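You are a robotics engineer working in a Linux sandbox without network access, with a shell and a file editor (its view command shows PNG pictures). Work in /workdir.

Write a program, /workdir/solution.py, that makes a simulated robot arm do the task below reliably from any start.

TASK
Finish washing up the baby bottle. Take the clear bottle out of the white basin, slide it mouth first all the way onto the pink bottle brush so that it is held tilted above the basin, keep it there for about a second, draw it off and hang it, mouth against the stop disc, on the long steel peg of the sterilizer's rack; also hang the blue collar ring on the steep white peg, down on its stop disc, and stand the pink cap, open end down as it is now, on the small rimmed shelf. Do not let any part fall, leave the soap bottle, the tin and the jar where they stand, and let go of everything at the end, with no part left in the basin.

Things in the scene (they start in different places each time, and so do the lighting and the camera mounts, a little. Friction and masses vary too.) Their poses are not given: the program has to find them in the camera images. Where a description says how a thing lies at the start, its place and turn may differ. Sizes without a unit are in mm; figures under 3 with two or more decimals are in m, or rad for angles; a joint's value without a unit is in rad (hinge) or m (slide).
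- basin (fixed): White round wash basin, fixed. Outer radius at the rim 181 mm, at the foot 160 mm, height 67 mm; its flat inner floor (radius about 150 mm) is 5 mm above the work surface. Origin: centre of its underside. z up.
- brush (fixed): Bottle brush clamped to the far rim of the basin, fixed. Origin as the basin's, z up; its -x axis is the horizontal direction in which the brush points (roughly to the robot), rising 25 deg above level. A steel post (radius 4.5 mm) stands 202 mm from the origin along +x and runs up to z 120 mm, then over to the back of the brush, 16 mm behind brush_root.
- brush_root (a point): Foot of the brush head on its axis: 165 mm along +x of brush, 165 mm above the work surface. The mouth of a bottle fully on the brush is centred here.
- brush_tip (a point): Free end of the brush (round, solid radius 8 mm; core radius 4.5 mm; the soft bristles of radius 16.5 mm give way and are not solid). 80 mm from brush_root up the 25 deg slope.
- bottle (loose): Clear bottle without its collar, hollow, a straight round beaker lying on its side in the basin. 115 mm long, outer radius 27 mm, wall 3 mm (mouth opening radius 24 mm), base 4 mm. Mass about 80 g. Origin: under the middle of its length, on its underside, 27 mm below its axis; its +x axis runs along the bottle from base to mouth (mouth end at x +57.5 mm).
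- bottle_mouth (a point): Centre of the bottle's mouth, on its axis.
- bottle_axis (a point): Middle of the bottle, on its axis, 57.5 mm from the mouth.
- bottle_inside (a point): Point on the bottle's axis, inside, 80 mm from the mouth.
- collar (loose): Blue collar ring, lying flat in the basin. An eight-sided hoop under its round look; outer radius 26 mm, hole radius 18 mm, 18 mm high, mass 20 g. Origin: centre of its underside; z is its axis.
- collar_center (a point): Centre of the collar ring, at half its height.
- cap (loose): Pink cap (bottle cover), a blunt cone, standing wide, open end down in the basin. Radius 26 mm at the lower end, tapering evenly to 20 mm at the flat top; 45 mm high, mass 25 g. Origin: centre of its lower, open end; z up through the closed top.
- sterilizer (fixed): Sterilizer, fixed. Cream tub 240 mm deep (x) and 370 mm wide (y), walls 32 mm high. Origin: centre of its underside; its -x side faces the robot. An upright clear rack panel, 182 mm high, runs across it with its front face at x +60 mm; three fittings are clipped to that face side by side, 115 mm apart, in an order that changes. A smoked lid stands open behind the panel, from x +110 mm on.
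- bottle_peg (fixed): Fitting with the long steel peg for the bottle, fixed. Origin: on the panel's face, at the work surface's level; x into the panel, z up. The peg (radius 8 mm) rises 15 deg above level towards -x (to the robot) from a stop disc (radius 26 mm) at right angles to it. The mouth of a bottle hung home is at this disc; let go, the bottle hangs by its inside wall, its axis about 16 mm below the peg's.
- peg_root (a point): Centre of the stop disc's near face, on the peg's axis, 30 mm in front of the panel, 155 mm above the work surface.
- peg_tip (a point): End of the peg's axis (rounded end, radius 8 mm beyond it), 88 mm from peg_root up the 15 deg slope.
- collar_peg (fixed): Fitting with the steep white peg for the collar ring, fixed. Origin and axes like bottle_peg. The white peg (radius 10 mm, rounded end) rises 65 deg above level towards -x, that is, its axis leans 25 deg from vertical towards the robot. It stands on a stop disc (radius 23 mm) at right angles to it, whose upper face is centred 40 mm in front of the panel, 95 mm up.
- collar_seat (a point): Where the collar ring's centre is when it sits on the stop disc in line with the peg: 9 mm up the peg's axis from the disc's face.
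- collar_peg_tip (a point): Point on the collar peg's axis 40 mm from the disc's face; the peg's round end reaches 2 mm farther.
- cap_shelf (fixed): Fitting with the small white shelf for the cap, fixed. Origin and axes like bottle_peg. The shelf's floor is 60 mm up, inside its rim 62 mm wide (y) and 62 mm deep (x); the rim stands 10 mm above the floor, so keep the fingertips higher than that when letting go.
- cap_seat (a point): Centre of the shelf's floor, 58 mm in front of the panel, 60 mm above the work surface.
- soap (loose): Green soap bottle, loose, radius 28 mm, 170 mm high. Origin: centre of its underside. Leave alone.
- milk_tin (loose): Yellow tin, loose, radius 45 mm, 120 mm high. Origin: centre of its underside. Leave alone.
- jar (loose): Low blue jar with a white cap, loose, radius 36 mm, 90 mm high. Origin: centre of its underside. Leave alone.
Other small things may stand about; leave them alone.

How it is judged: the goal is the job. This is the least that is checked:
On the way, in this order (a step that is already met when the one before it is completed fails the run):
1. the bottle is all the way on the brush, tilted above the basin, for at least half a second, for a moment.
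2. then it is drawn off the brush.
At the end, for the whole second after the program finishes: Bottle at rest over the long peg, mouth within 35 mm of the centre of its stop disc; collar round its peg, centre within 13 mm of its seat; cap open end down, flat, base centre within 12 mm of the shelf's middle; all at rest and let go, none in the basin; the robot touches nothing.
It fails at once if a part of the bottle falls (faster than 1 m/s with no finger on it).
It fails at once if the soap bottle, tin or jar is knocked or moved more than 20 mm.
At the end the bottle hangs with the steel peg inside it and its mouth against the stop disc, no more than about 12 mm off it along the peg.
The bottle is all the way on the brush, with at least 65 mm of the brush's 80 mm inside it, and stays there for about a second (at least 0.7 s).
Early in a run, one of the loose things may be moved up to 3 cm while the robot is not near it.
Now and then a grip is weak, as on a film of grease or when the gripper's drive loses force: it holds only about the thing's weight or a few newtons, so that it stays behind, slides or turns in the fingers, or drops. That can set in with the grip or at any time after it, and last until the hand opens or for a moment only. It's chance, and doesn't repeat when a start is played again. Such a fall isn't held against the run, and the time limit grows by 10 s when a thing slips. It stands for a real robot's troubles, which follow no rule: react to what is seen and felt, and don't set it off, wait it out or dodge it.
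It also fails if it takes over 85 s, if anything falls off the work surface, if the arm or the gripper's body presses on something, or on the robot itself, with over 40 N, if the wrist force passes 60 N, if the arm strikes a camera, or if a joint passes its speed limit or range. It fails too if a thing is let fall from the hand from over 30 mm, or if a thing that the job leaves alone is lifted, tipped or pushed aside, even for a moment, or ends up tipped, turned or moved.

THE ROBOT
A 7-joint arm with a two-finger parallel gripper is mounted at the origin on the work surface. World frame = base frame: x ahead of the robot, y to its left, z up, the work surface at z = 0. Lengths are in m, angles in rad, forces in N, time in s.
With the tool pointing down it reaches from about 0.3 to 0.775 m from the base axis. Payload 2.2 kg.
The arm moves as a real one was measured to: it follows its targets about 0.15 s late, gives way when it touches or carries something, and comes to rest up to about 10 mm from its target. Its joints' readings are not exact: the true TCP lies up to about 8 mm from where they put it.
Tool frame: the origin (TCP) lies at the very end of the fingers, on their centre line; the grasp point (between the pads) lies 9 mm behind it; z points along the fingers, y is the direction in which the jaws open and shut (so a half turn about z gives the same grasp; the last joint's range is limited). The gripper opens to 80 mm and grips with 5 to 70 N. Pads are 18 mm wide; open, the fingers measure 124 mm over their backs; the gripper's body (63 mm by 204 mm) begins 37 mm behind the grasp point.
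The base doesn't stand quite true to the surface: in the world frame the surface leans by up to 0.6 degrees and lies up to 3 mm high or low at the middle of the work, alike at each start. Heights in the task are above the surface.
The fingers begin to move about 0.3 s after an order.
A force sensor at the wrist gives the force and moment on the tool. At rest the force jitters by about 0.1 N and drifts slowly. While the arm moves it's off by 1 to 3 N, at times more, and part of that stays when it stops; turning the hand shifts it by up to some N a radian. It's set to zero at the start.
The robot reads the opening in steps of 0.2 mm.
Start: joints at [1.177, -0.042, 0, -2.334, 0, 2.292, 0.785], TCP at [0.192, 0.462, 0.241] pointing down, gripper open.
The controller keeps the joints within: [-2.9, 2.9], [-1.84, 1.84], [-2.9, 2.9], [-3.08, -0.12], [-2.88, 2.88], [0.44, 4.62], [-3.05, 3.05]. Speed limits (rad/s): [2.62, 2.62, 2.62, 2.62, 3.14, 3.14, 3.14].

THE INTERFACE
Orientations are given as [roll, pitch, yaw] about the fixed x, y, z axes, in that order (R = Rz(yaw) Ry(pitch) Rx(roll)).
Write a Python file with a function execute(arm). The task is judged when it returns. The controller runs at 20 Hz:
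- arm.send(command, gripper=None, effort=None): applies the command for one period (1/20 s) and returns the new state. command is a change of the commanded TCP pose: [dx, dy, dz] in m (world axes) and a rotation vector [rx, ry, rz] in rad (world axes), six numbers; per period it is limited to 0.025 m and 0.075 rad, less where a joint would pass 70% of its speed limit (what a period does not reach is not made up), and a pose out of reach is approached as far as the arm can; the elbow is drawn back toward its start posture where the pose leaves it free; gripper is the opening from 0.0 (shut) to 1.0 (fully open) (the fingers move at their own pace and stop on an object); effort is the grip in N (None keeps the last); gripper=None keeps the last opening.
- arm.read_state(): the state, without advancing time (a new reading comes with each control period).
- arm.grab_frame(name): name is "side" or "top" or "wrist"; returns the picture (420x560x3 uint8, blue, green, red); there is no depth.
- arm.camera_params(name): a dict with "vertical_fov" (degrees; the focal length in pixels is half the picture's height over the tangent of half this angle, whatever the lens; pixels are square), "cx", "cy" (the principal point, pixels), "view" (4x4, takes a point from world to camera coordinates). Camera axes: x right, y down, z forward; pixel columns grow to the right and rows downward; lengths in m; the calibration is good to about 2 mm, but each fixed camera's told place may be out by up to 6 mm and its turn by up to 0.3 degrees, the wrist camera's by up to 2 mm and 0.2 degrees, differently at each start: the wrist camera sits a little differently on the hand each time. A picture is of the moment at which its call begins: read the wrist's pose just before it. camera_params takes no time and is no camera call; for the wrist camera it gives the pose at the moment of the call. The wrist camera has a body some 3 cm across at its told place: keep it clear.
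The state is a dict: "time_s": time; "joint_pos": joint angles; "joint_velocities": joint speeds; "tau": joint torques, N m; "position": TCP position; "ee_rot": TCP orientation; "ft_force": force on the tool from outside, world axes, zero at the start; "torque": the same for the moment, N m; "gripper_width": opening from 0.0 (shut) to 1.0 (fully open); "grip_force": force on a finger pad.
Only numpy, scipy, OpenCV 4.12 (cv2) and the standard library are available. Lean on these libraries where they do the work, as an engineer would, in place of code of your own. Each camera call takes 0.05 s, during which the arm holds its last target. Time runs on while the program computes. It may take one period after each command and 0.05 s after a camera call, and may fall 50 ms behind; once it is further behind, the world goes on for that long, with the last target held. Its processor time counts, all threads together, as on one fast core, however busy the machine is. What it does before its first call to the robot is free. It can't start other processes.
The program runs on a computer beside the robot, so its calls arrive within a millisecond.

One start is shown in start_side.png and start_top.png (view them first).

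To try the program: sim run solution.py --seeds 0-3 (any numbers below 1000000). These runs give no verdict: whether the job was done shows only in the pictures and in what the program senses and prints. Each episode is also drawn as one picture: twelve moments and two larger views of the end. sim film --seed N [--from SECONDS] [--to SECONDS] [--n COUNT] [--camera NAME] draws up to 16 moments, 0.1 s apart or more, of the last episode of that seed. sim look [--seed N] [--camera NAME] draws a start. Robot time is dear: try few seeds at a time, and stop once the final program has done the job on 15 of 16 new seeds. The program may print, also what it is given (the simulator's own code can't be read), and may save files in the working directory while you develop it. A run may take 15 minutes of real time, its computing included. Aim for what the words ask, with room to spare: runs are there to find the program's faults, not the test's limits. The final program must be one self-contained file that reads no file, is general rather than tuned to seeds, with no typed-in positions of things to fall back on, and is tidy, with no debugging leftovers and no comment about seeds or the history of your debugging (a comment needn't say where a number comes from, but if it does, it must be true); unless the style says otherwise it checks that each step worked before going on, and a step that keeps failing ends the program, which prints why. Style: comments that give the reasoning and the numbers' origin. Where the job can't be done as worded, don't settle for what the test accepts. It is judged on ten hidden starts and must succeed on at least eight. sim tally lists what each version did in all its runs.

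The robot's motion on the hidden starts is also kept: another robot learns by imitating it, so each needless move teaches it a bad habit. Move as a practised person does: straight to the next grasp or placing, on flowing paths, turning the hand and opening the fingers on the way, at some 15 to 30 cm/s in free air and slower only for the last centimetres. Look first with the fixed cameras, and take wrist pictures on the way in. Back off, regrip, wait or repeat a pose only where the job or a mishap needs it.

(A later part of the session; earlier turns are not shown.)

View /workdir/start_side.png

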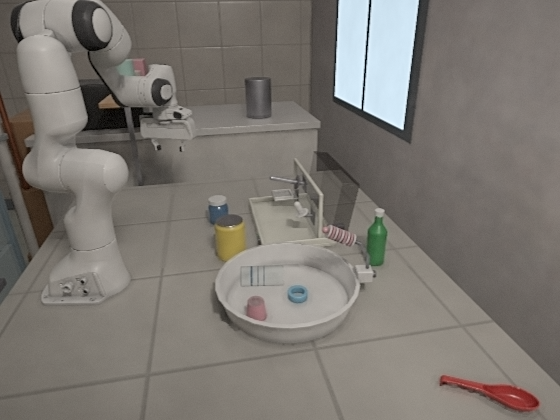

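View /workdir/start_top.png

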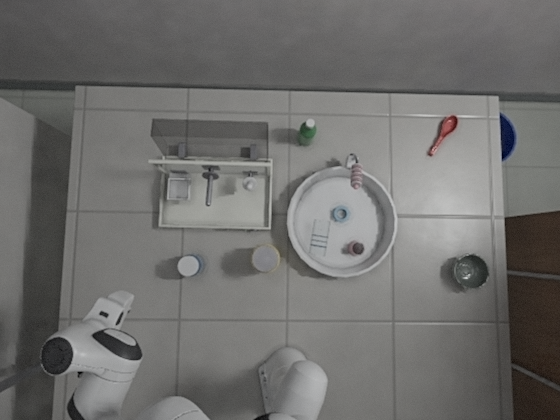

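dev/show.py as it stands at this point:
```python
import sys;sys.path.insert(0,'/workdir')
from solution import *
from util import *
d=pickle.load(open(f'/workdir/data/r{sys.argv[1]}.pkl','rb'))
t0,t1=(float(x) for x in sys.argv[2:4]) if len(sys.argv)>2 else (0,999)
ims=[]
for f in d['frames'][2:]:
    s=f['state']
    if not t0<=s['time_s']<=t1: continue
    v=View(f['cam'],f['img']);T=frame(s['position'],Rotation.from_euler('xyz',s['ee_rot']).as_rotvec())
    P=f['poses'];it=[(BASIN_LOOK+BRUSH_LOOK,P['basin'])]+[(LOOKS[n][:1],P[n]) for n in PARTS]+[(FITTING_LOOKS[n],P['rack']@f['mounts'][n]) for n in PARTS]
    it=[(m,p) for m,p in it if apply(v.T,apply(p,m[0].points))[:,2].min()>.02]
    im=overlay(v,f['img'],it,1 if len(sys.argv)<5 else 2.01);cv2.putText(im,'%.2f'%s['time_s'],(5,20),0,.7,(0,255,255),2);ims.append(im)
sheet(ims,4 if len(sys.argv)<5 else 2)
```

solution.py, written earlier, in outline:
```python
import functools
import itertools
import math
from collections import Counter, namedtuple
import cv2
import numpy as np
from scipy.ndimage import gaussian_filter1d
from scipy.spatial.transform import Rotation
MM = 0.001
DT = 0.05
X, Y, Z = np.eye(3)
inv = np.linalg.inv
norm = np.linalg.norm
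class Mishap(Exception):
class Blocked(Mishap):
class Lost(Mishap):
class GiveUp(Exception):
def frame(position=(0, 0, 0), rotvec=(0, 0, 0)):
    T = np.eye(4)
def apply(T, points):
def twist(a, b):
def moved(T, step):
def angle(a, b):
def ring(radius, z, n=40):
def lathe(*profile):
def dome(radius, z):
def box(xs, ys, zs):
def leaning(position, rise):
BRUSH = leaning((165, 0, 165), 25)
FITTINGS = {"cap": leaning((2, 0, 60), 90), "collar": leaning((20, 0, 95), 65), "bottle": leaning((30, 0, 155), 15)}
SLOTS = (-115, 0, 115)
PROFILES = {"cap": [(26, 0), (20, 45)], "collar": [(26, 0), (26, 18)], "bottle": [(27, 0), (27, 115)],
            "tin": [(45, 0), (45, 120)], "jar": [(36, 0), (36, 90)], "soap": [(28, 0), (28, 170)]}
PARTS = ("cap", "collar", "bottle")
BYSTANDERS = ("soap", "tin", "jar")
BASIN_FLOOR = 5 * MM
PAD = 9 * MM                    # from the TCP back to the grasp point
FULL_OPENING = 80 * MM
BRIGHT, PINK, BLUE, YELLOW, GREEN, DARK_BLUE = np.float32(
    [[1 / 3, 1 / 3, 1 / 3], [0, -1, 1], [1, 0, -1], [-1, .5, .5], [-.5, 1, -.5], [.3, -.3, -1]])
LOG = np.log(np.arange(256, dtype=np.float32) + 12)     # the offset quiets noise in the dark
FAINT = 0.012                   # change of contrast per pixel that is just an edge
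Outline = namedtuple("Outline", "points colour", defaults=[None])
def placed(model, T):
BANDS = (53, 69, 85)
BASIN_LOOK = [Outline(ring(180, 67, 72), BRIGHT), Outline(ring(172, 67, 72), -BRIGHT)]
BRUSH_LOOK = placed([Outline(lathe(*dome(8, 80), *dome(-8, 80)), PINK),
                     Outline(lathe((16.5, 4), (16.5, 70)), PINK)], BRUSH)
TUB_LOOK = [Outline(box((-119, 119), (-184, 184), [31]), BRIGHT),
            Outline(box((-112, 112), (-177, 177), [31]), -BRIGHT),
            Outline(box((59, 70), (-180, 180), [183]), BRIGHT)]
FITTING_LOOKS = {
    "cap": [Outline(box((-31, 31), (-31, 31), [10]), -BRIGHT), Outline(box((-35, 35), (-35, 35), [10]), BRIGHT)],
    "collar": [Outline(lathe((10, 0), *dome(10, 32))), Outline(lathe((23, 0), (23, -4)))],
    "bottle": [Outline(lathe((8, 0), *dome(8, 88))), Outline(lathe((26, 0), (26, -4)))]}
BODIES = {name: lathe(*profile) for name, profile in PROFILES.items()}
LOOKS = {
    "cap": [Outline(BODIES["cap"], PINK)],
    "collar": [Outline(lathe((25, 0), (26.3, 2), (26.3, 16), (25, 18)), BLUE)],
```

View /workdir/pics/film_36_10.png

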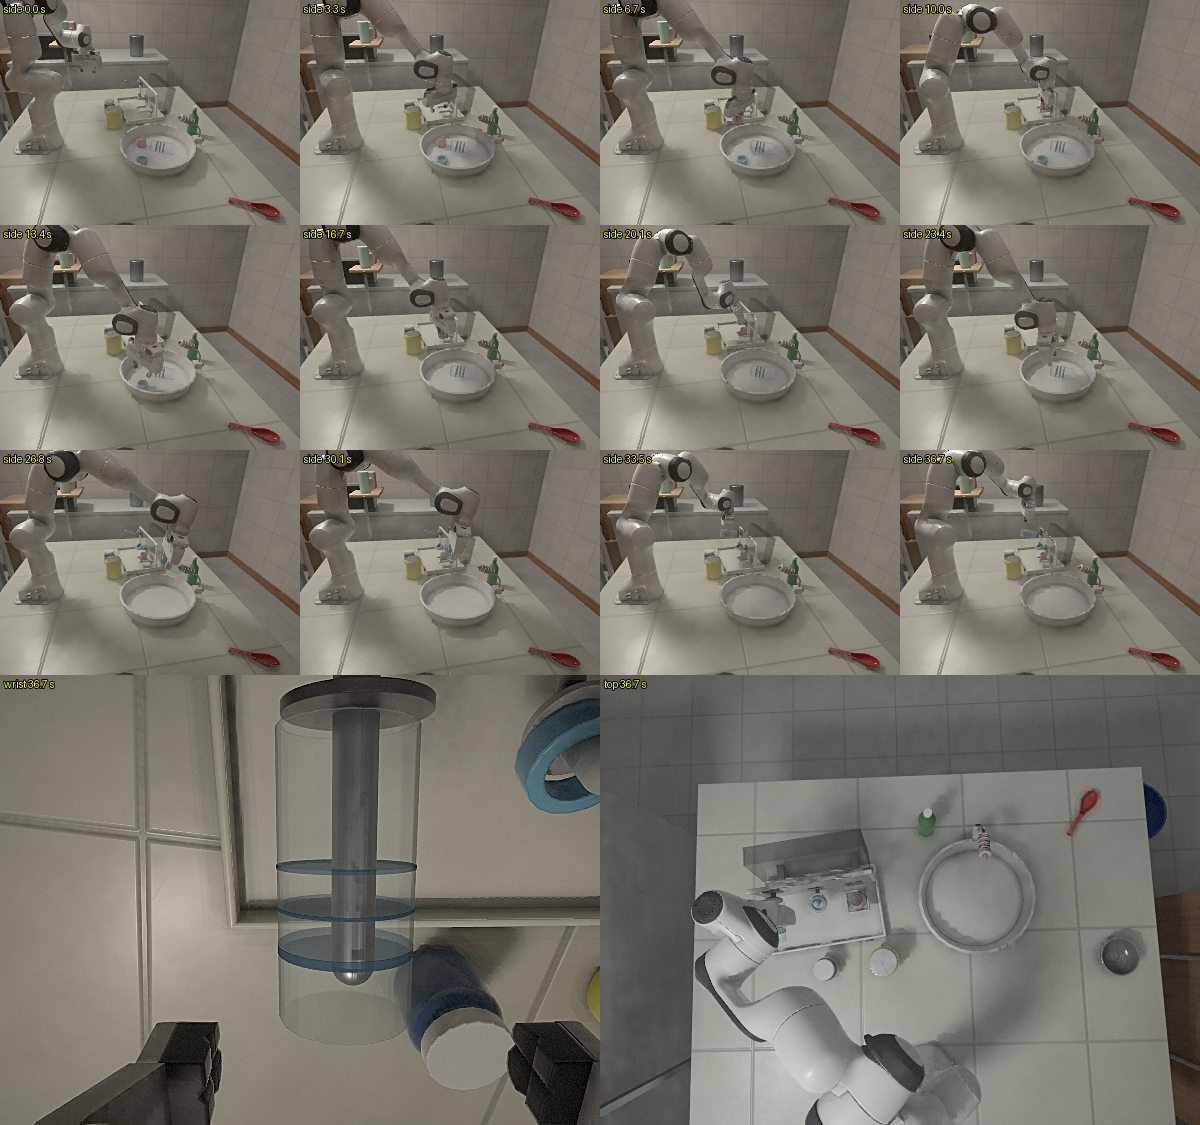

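```bash
cd /workdir/dev && cat > rk.py <<'E'
import sys;sys.path.insert(0,'/workdir')
from solution import *
from util import *
np.set_printoptions(precision=1,suppress=True,linewidth=200,floatmode='fixed',formatter={'float':lambda x:'%6.1f'%x})
for k in sys.argv[1:]:
  d=pickle.load(open(f'/workdir/data/r{k}.pkl','rb'));print('seed',k)
  m=d['frames'][-1]['mounts']
  for t,c,n,s,a,b,_ in d['fits'][2:]:
    if n=='rack':
        st=min(d['log'],key=lambda l:abs(l[1]['time_s']-t))
        print('%5.1f %.2f'%(t,s),*[(b@m[p])[:3,3]/MM for p in PARTS],'rot',Rotation.from_matrix(b[:3,:3]).as_euler('xyz')/MM,'spin %.2f'%st[2][5])
E
python3 rk.py 1 2 3 6 10; cat util.py; python3 show.py 10 17 22 big
```

View /workdir/pics/t.png

```text
seed 1
  9.0 0.75 [ 511.6  260.8   66.6] [ 552.3  151.9  102.2] [ 511.5  378.4  162.6] rot [   0.5  -35.4  212.2] spin 0.49
  9.5 0.91 [ 510.8  261.8   62.9] [ 550.7  152.6   98.3] [ 511.7  379.3  159.0] rot [   1.4  -33.2  205.0] spin 0.42
 11.3 0.90 [ 510.9  261.6   64.8] [ 550.8  152.2   99.7] [ 511.3  378.5  161.6] rot [   6.8  -38.8  205.9] spin 0.43
 17.5 0.92 [ 511.3  260.8   66.7] [ 552.0  151.7  101.7] [ 513.4  378.4  162.6] rot [   3.1  -18.8  207.2] spin 0.25
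 17.8 0.93 [ 511.1  261.1   66.8] [ 551.9  152.0  101.6] [ 513.7  378.7  162.6] rot [   3.9  -13.6  206.5] spin 0.21
 20.2 0.84 [ 511.1  260.5   65.7] [ 551.7  151.4  100.6] [ 515.4  378.7  160.8] rot [   0.6   -1.8  201.6] spin 0.21
 33.7 0.90 [ 515.2  260.3   66.1] [ 555.2  151.0  101.2] [ 518.4  378.1  161.8] rot [   2.0  -15.9  199.9] spin 0.19
seed 2
  9.5 0.93 [ 587.8  214.6   66.4] [ 598.5  330.2  102.4] [ 622.0  100.8  160.8] rot [   7.3   -8.5   61.2] spin 3.18
 10.1 0.66 [ 582.9  214.6   66.1] [ 592.4  330.5  101.5] [ 617.3  101.6  161.4] rot [   1.3  -16.4   69.3] spin 3.20
 12.1 0.82 [ 587.3  215.5   67.0] [ 597.1  331.3  102.7] [ 621.2  102.2  162.1] rot [   3.3  -17.5   65.8] spin 3.20
 20.4 0.82 [ 584.6  217.8   65.5] [ 595.0  333.3  101.8] [ 618.2  103.8  159.9] rot [   8.9  -14.7   61.1] spin 0.08
 20.8 0.91 [ 584.4  217.6   64.9] [ 594.6  333.2  101.3] [ 618.1  103.6  159.3] rot [   9.1  -15.7   62.8] spin 0.06
 24.4 0.73 [ 584.5  216.8   66.3] [ 595.1  332.3  102.7] [ 618.3  102.7  160.5] rot [  10.1  -12.3   60.4] spin 0.03
 37.4 0.84 [ 586.5  211.3   64.1] [ 597.3  327.3   98.8] [ 619.2   98.6  160.3] rot [  -5.9  -17.7   56.5] spin 0.06
seed 3
  9.1 0.85 [ 551.3  295.8   68.1] [ 538.0  411.2  103.9] [ 607.5  191.4  162.9] rot [   4.9  -12.5  265.7] spin 0.09
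  9.6 0.87 [ 549.3  295.9   67.0] [ 536.6  411.3  103.1] [ 608.0  191.8  160.5] rot [  10.6    9.5  268.4] spin 0.05
 11.6 0.87 [ 550.7  296.0   67.5] [ 537.6  411.4  103.6] [ 607.2  191.4  161.8] rot [   8.3   -9.8  265.6] spin 0.06
 19.6 0.87 [ 550.9  297.2   67.4] [ 538.0  412.4  103.9] [ 606.7  192.1  161.7] rot [  10.0  -15.9  263.0] spin 0.27
 20.0 0.92 [ 550.5  297.0   67.3] [ 537.6  412.3  103.5] [ 606.5  192.2  161.7] rot [   8.7  -13.1  263.2] spin 0.26
 22.4 0.71 [ 551.1  296.4   67.4] [ 538.3  411.7  103.6] [ 607.3  191.6  161.6] rot [   8.8  -10.5  262.9] spin 0.26
 36.1 0.90 [ 553.9  291.5   65.4] [ 541.3  407.2  100.2] [ 608.6  187.4  161.3] rot [  -4.1  -17.8  258.3] spin 0.26
seed 6
  9.7 0.91 [ 485.4  332.4   68.3] [ 527.6  223.9  103.1] [ 561.9  113.5  162.9] rot [   2.5   -5.5  217.7] spin 3.14
 10.4 0.85 [ 484.5  332.4   67.5] [ 526.8  223.8  102.3] [ 561.0  113.5  162.0] rot [   3.3   -9.3  219.2] spin 3.16
 12.4 0.86 [ 485.3  332.2   67.8] [ 527.4  223.6  102.6] [ 561.4  113.1  162.4] rot [   3.4  -10.4  217.5] spin 3.12
 20.4 0.86 [ 483.5  333.4   68.6] [ 525.8  224.7  102.7] [ 560.0  113.9  161.8] rot [   9.2  -10.0  218.6] spin 0.21
 20.7 0.92 [ 482.6  333.8   68.3] [ 525.1  225.2  102.6] [ 559.6  114.6  161.9] rot [   7.3   -8.9  220.4] spin 0.19
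 23.0 0.61 [ 483.1  333.2   68.1] [ 525.7  225.0  103.3] [ 560.0  114.8  163.4] rot [   0.8  -18.2  224.9] spin 0.20
 36.0 0.80 [ 487.9  328.7   65.0] [ 529.1  220.0  100.6] [ 562.2  109.7  161.1] rot [  -3.1  -13.1  211.4] spin 0.22
seed 10
  7.8 1.00 [ 530.4  193.0   65.4] [ 533.5  309.4  100.3] [ 528.7  424.7  160.2] rot [  -0.8    0.1  128.5] spin 3.20
  8.4 0.90 [ 529.4  193.5   63.6] [ 532.0  310.1   97.9] [ 526.5  425.8  157.0] rot [  -8.1   -8.2  130.0] spin 3.27
 10.5 0.90 [ 529.8  193.2   64.0] [ 532.3  309.9   98.1] [ 526.5  425.6  157.2] rot [  -9.1  -10.8  130.5] spin 3.27
 18.0 0.77 [ 526.9  194.7   63.1] [ 529.2  311.3   97.5] [ 522.9  427.0  156.6] rot [  -9.8  -28.6  126.4] spin 0.17
 18.3 0.87 [ 526.0  200.7   62.3] [ 528.5  317.5   96.0] [ 522.4  433.5  154.5] rot [ -15.2  -25.9  125.7] spin 0.16
 21.1 0.76 [ 525.9  200.7   63.9] [ 528.4  317.6   97.1] [ 522.2  433.9  155.2] rot [ -19.1  -26.4  126.0] spin 0.15
 35.4 0.84 [ 526.2  199.1   62.9] [ 528.4  315.4   98.3] [ 521.9  430.5  158.5] rot [  -0.6  -28.1  128.2] spin 0.13
import pickle,numpy as np,cv2
np.set_printoptions(precision=4,suppress=True,linewidth=200)
def load(k): return pickle.load(open(f'/workdir/data/v{k}.pkl','rb'))
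def overlay(view,img,items,s=2,crop=None,gain=1.3):
    im=cv2.resize(cv2.convertScaleAbs(img,alpha=gain),None,fx=s,fy=s,interpolation=cv2.INTER_CUBIC)
    for model,pose in items:
        _,px,n,_=view.trace(model,pose,3.0)
        for p,nn in zip(px,n):
            q=((p+.5)*s-.5); cv2.circle(im,tuple(np.rint(q).astype(int).tolist()),1 if s>2 else 0,(0,0,255),-1)
    if crop: im=im[int(crop[1]*s):int(crop[3]*s),int(crop[0]*s):int(crop[2]*s)]
    return im
def sheet(ims,n,f='/workdir/pics/t.png'):
    ims=list(ims)
    while len(ims)%n: ims.append(np.zeros_like(ims[0]))
    cv2.imwrite(f,np.vstack([np.hstack(ims[i:i+n]) for i in range(0,len(ims),n)]))
```

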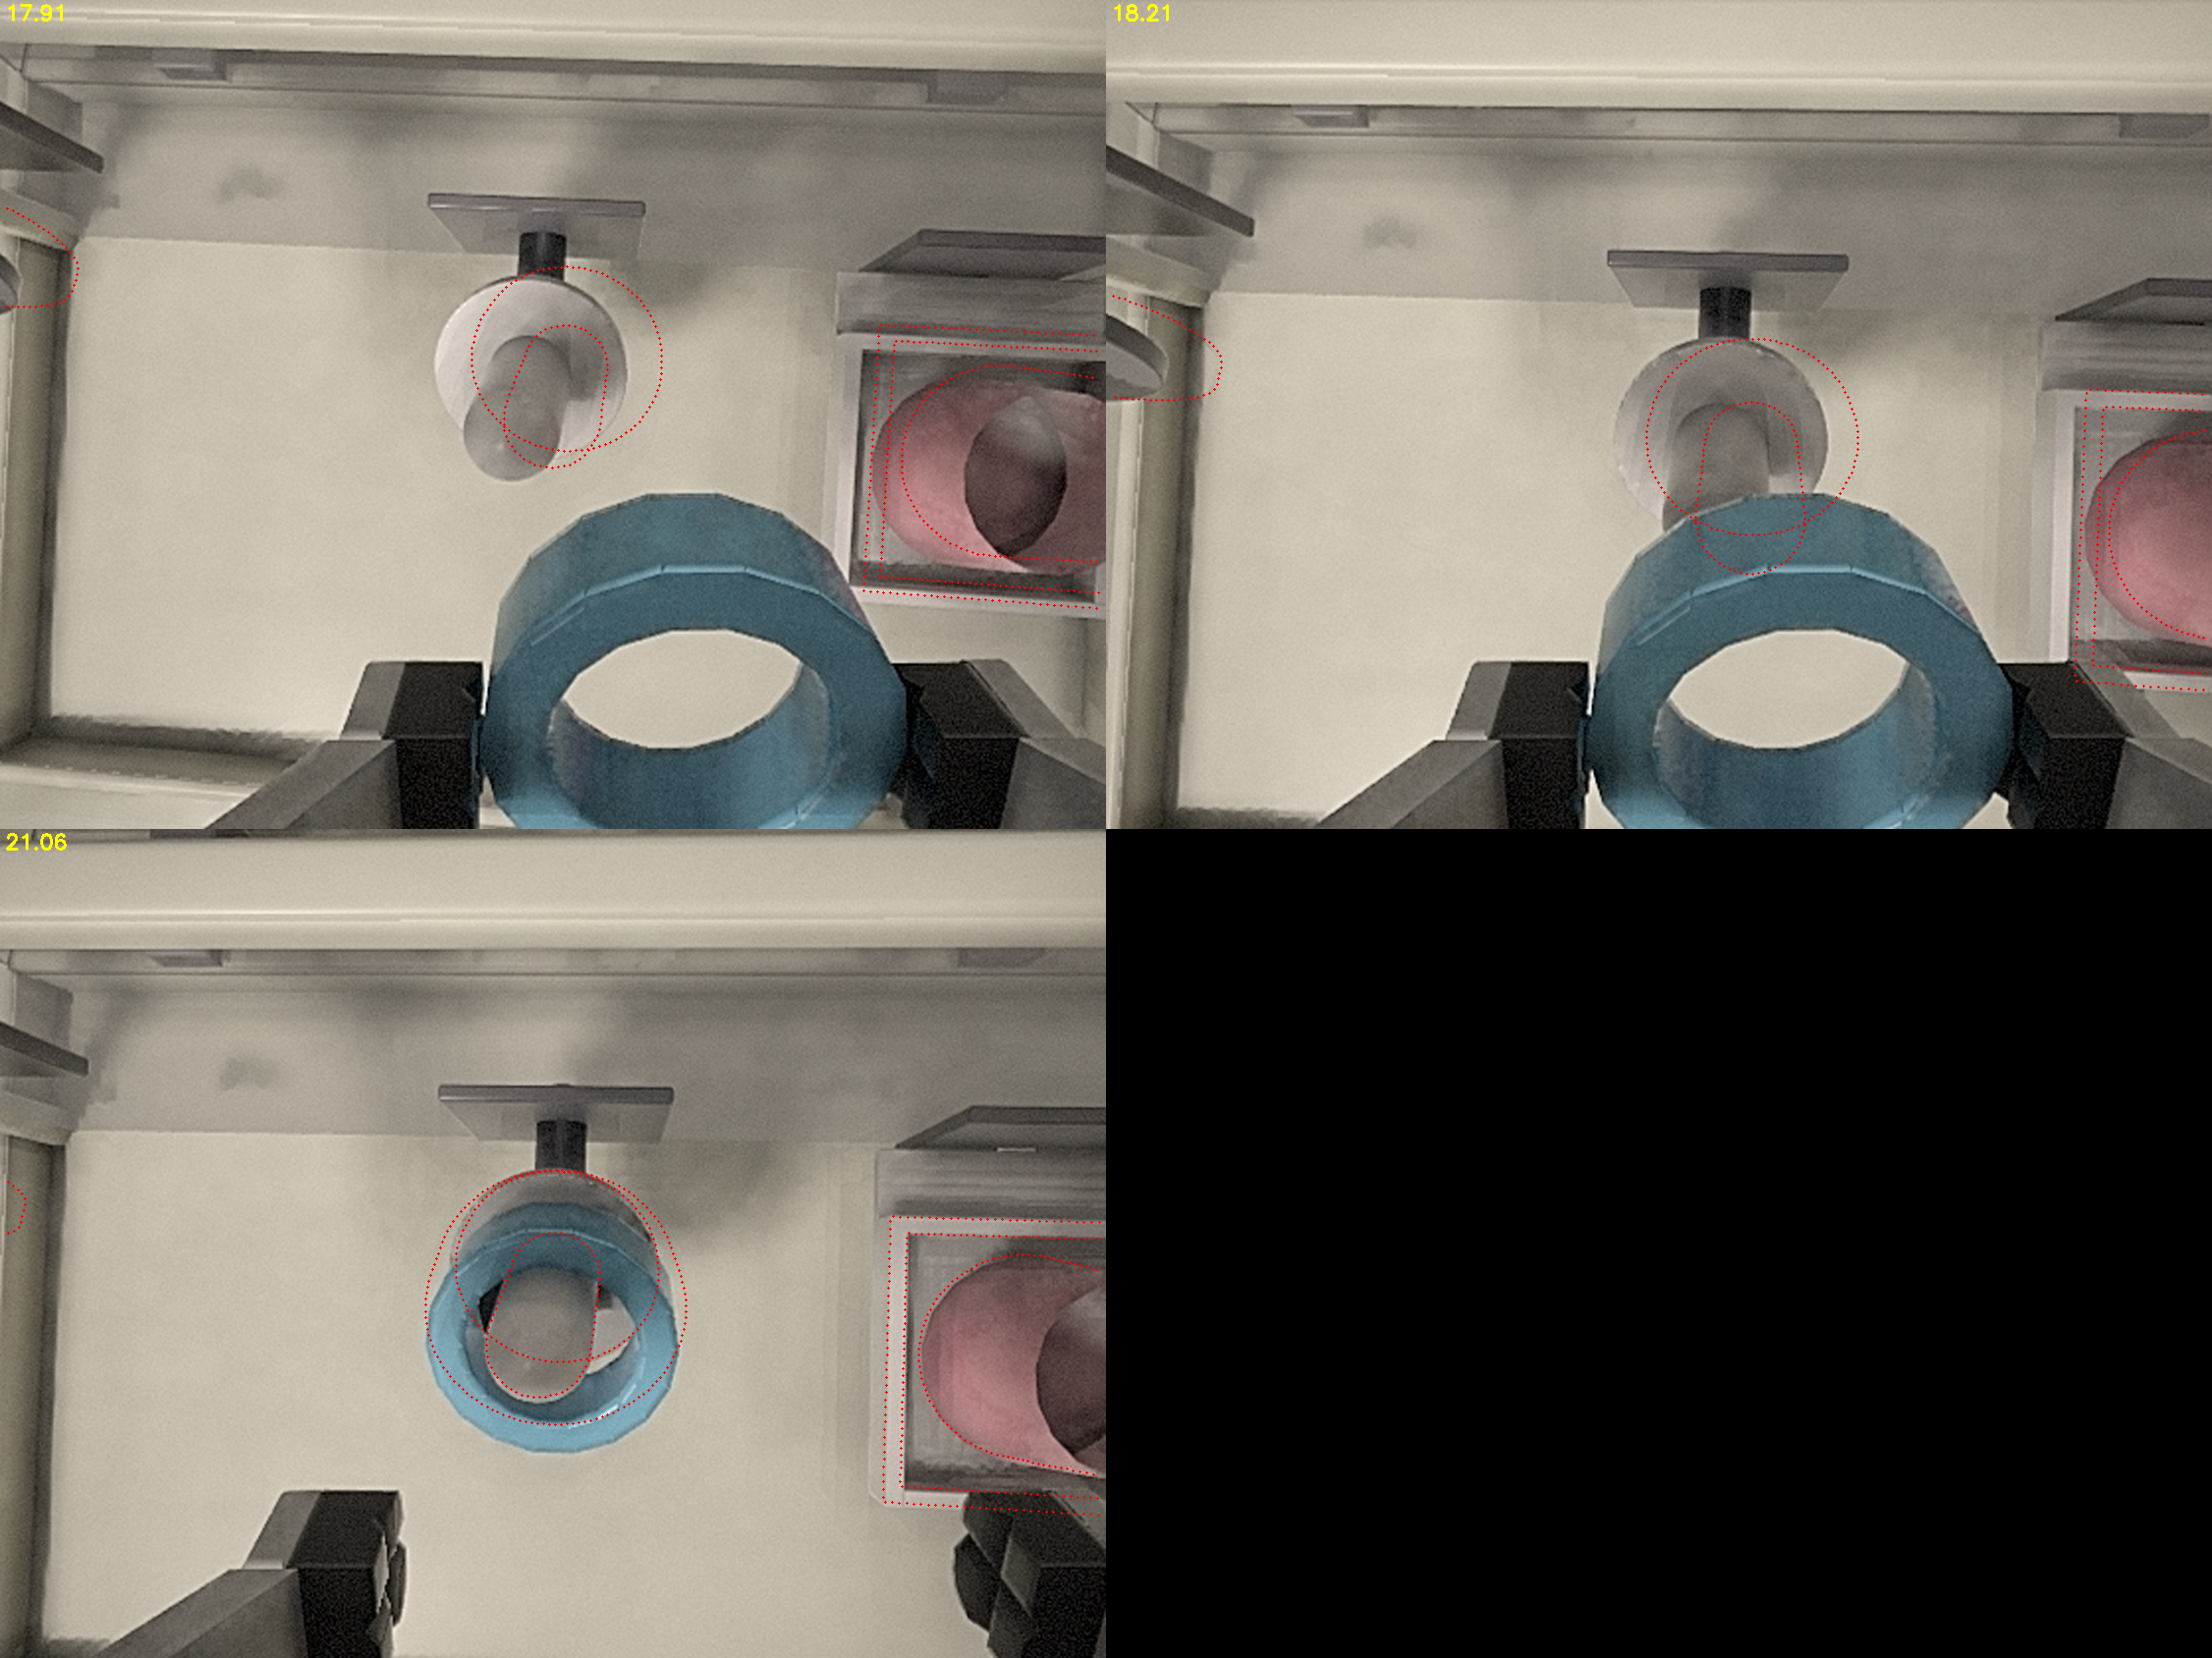

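```bash
cd /workdir/dev && cat > rkv.py <<'E'
import sys;sys.path.insert(0,'/workdir')
from solution import *
from util import *
def wview(f):
    s=f['state'];v=View(f['cam'],f['img'],tool_pose(s));gap=s['gripper_width']*40
    for side in (-1,1):
        v.hide(apply(v.tool,np.vstack([box((-11, 11), (side * (gap - 1), side * (gap + 16)), (1, -18)),box((-13, 13), (side * gap, side * (gap + 26)), (-35, -50))])),5)
    return v
def cases(seeds):
    out=[]
    for k in seeds:
        d=pickle.load(open(f'/workdir/data/r{k}.pkl','rb'));m=d['frames'][-1]['mounts']
        for t,c,n,s,a,b,_ in d['fits'][2:]:
            if n!='rack':continue
            f=max([f for f in d['frames'] if f['name']=='wrist' and f['state']['time_s']<t],key=lambda f:f['state']['time_s'])
            v=wview(f);name=min(PARTS,key=lambda p:norm((b@m[p])[:2,3]-v.tool[:2,3]))
            if f['held'] is not None: v.hide(apply(v.tool@f['held'],BODIES[name]),8)
            out.append(dict(k=k,t=t,f=f,v=v,m=m,name=name,pose=b,held=f['held'] is not None))
    return out
if __name__=='__main__':
    ims=[]
    for c in cases(sys.argv[1:]):
        if not c['held']: continue
        look=TUB_LOOK+[o for n in PARTS for o in placed(FITTING_LOOKS[n],c['m'][n])]
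        im=overlay(c['v'],c['f']['img'],[(look,c['pose'])],1.5);cv2.putText(im,'%s %.1f'%(c['k'],c['t']),(5,20),0,.7,(0,255,255),2);ims.append(im)
    sheet(ims,3)
E
python3 rkv.py 1 2 10
```

View /workdir/pics/t.png

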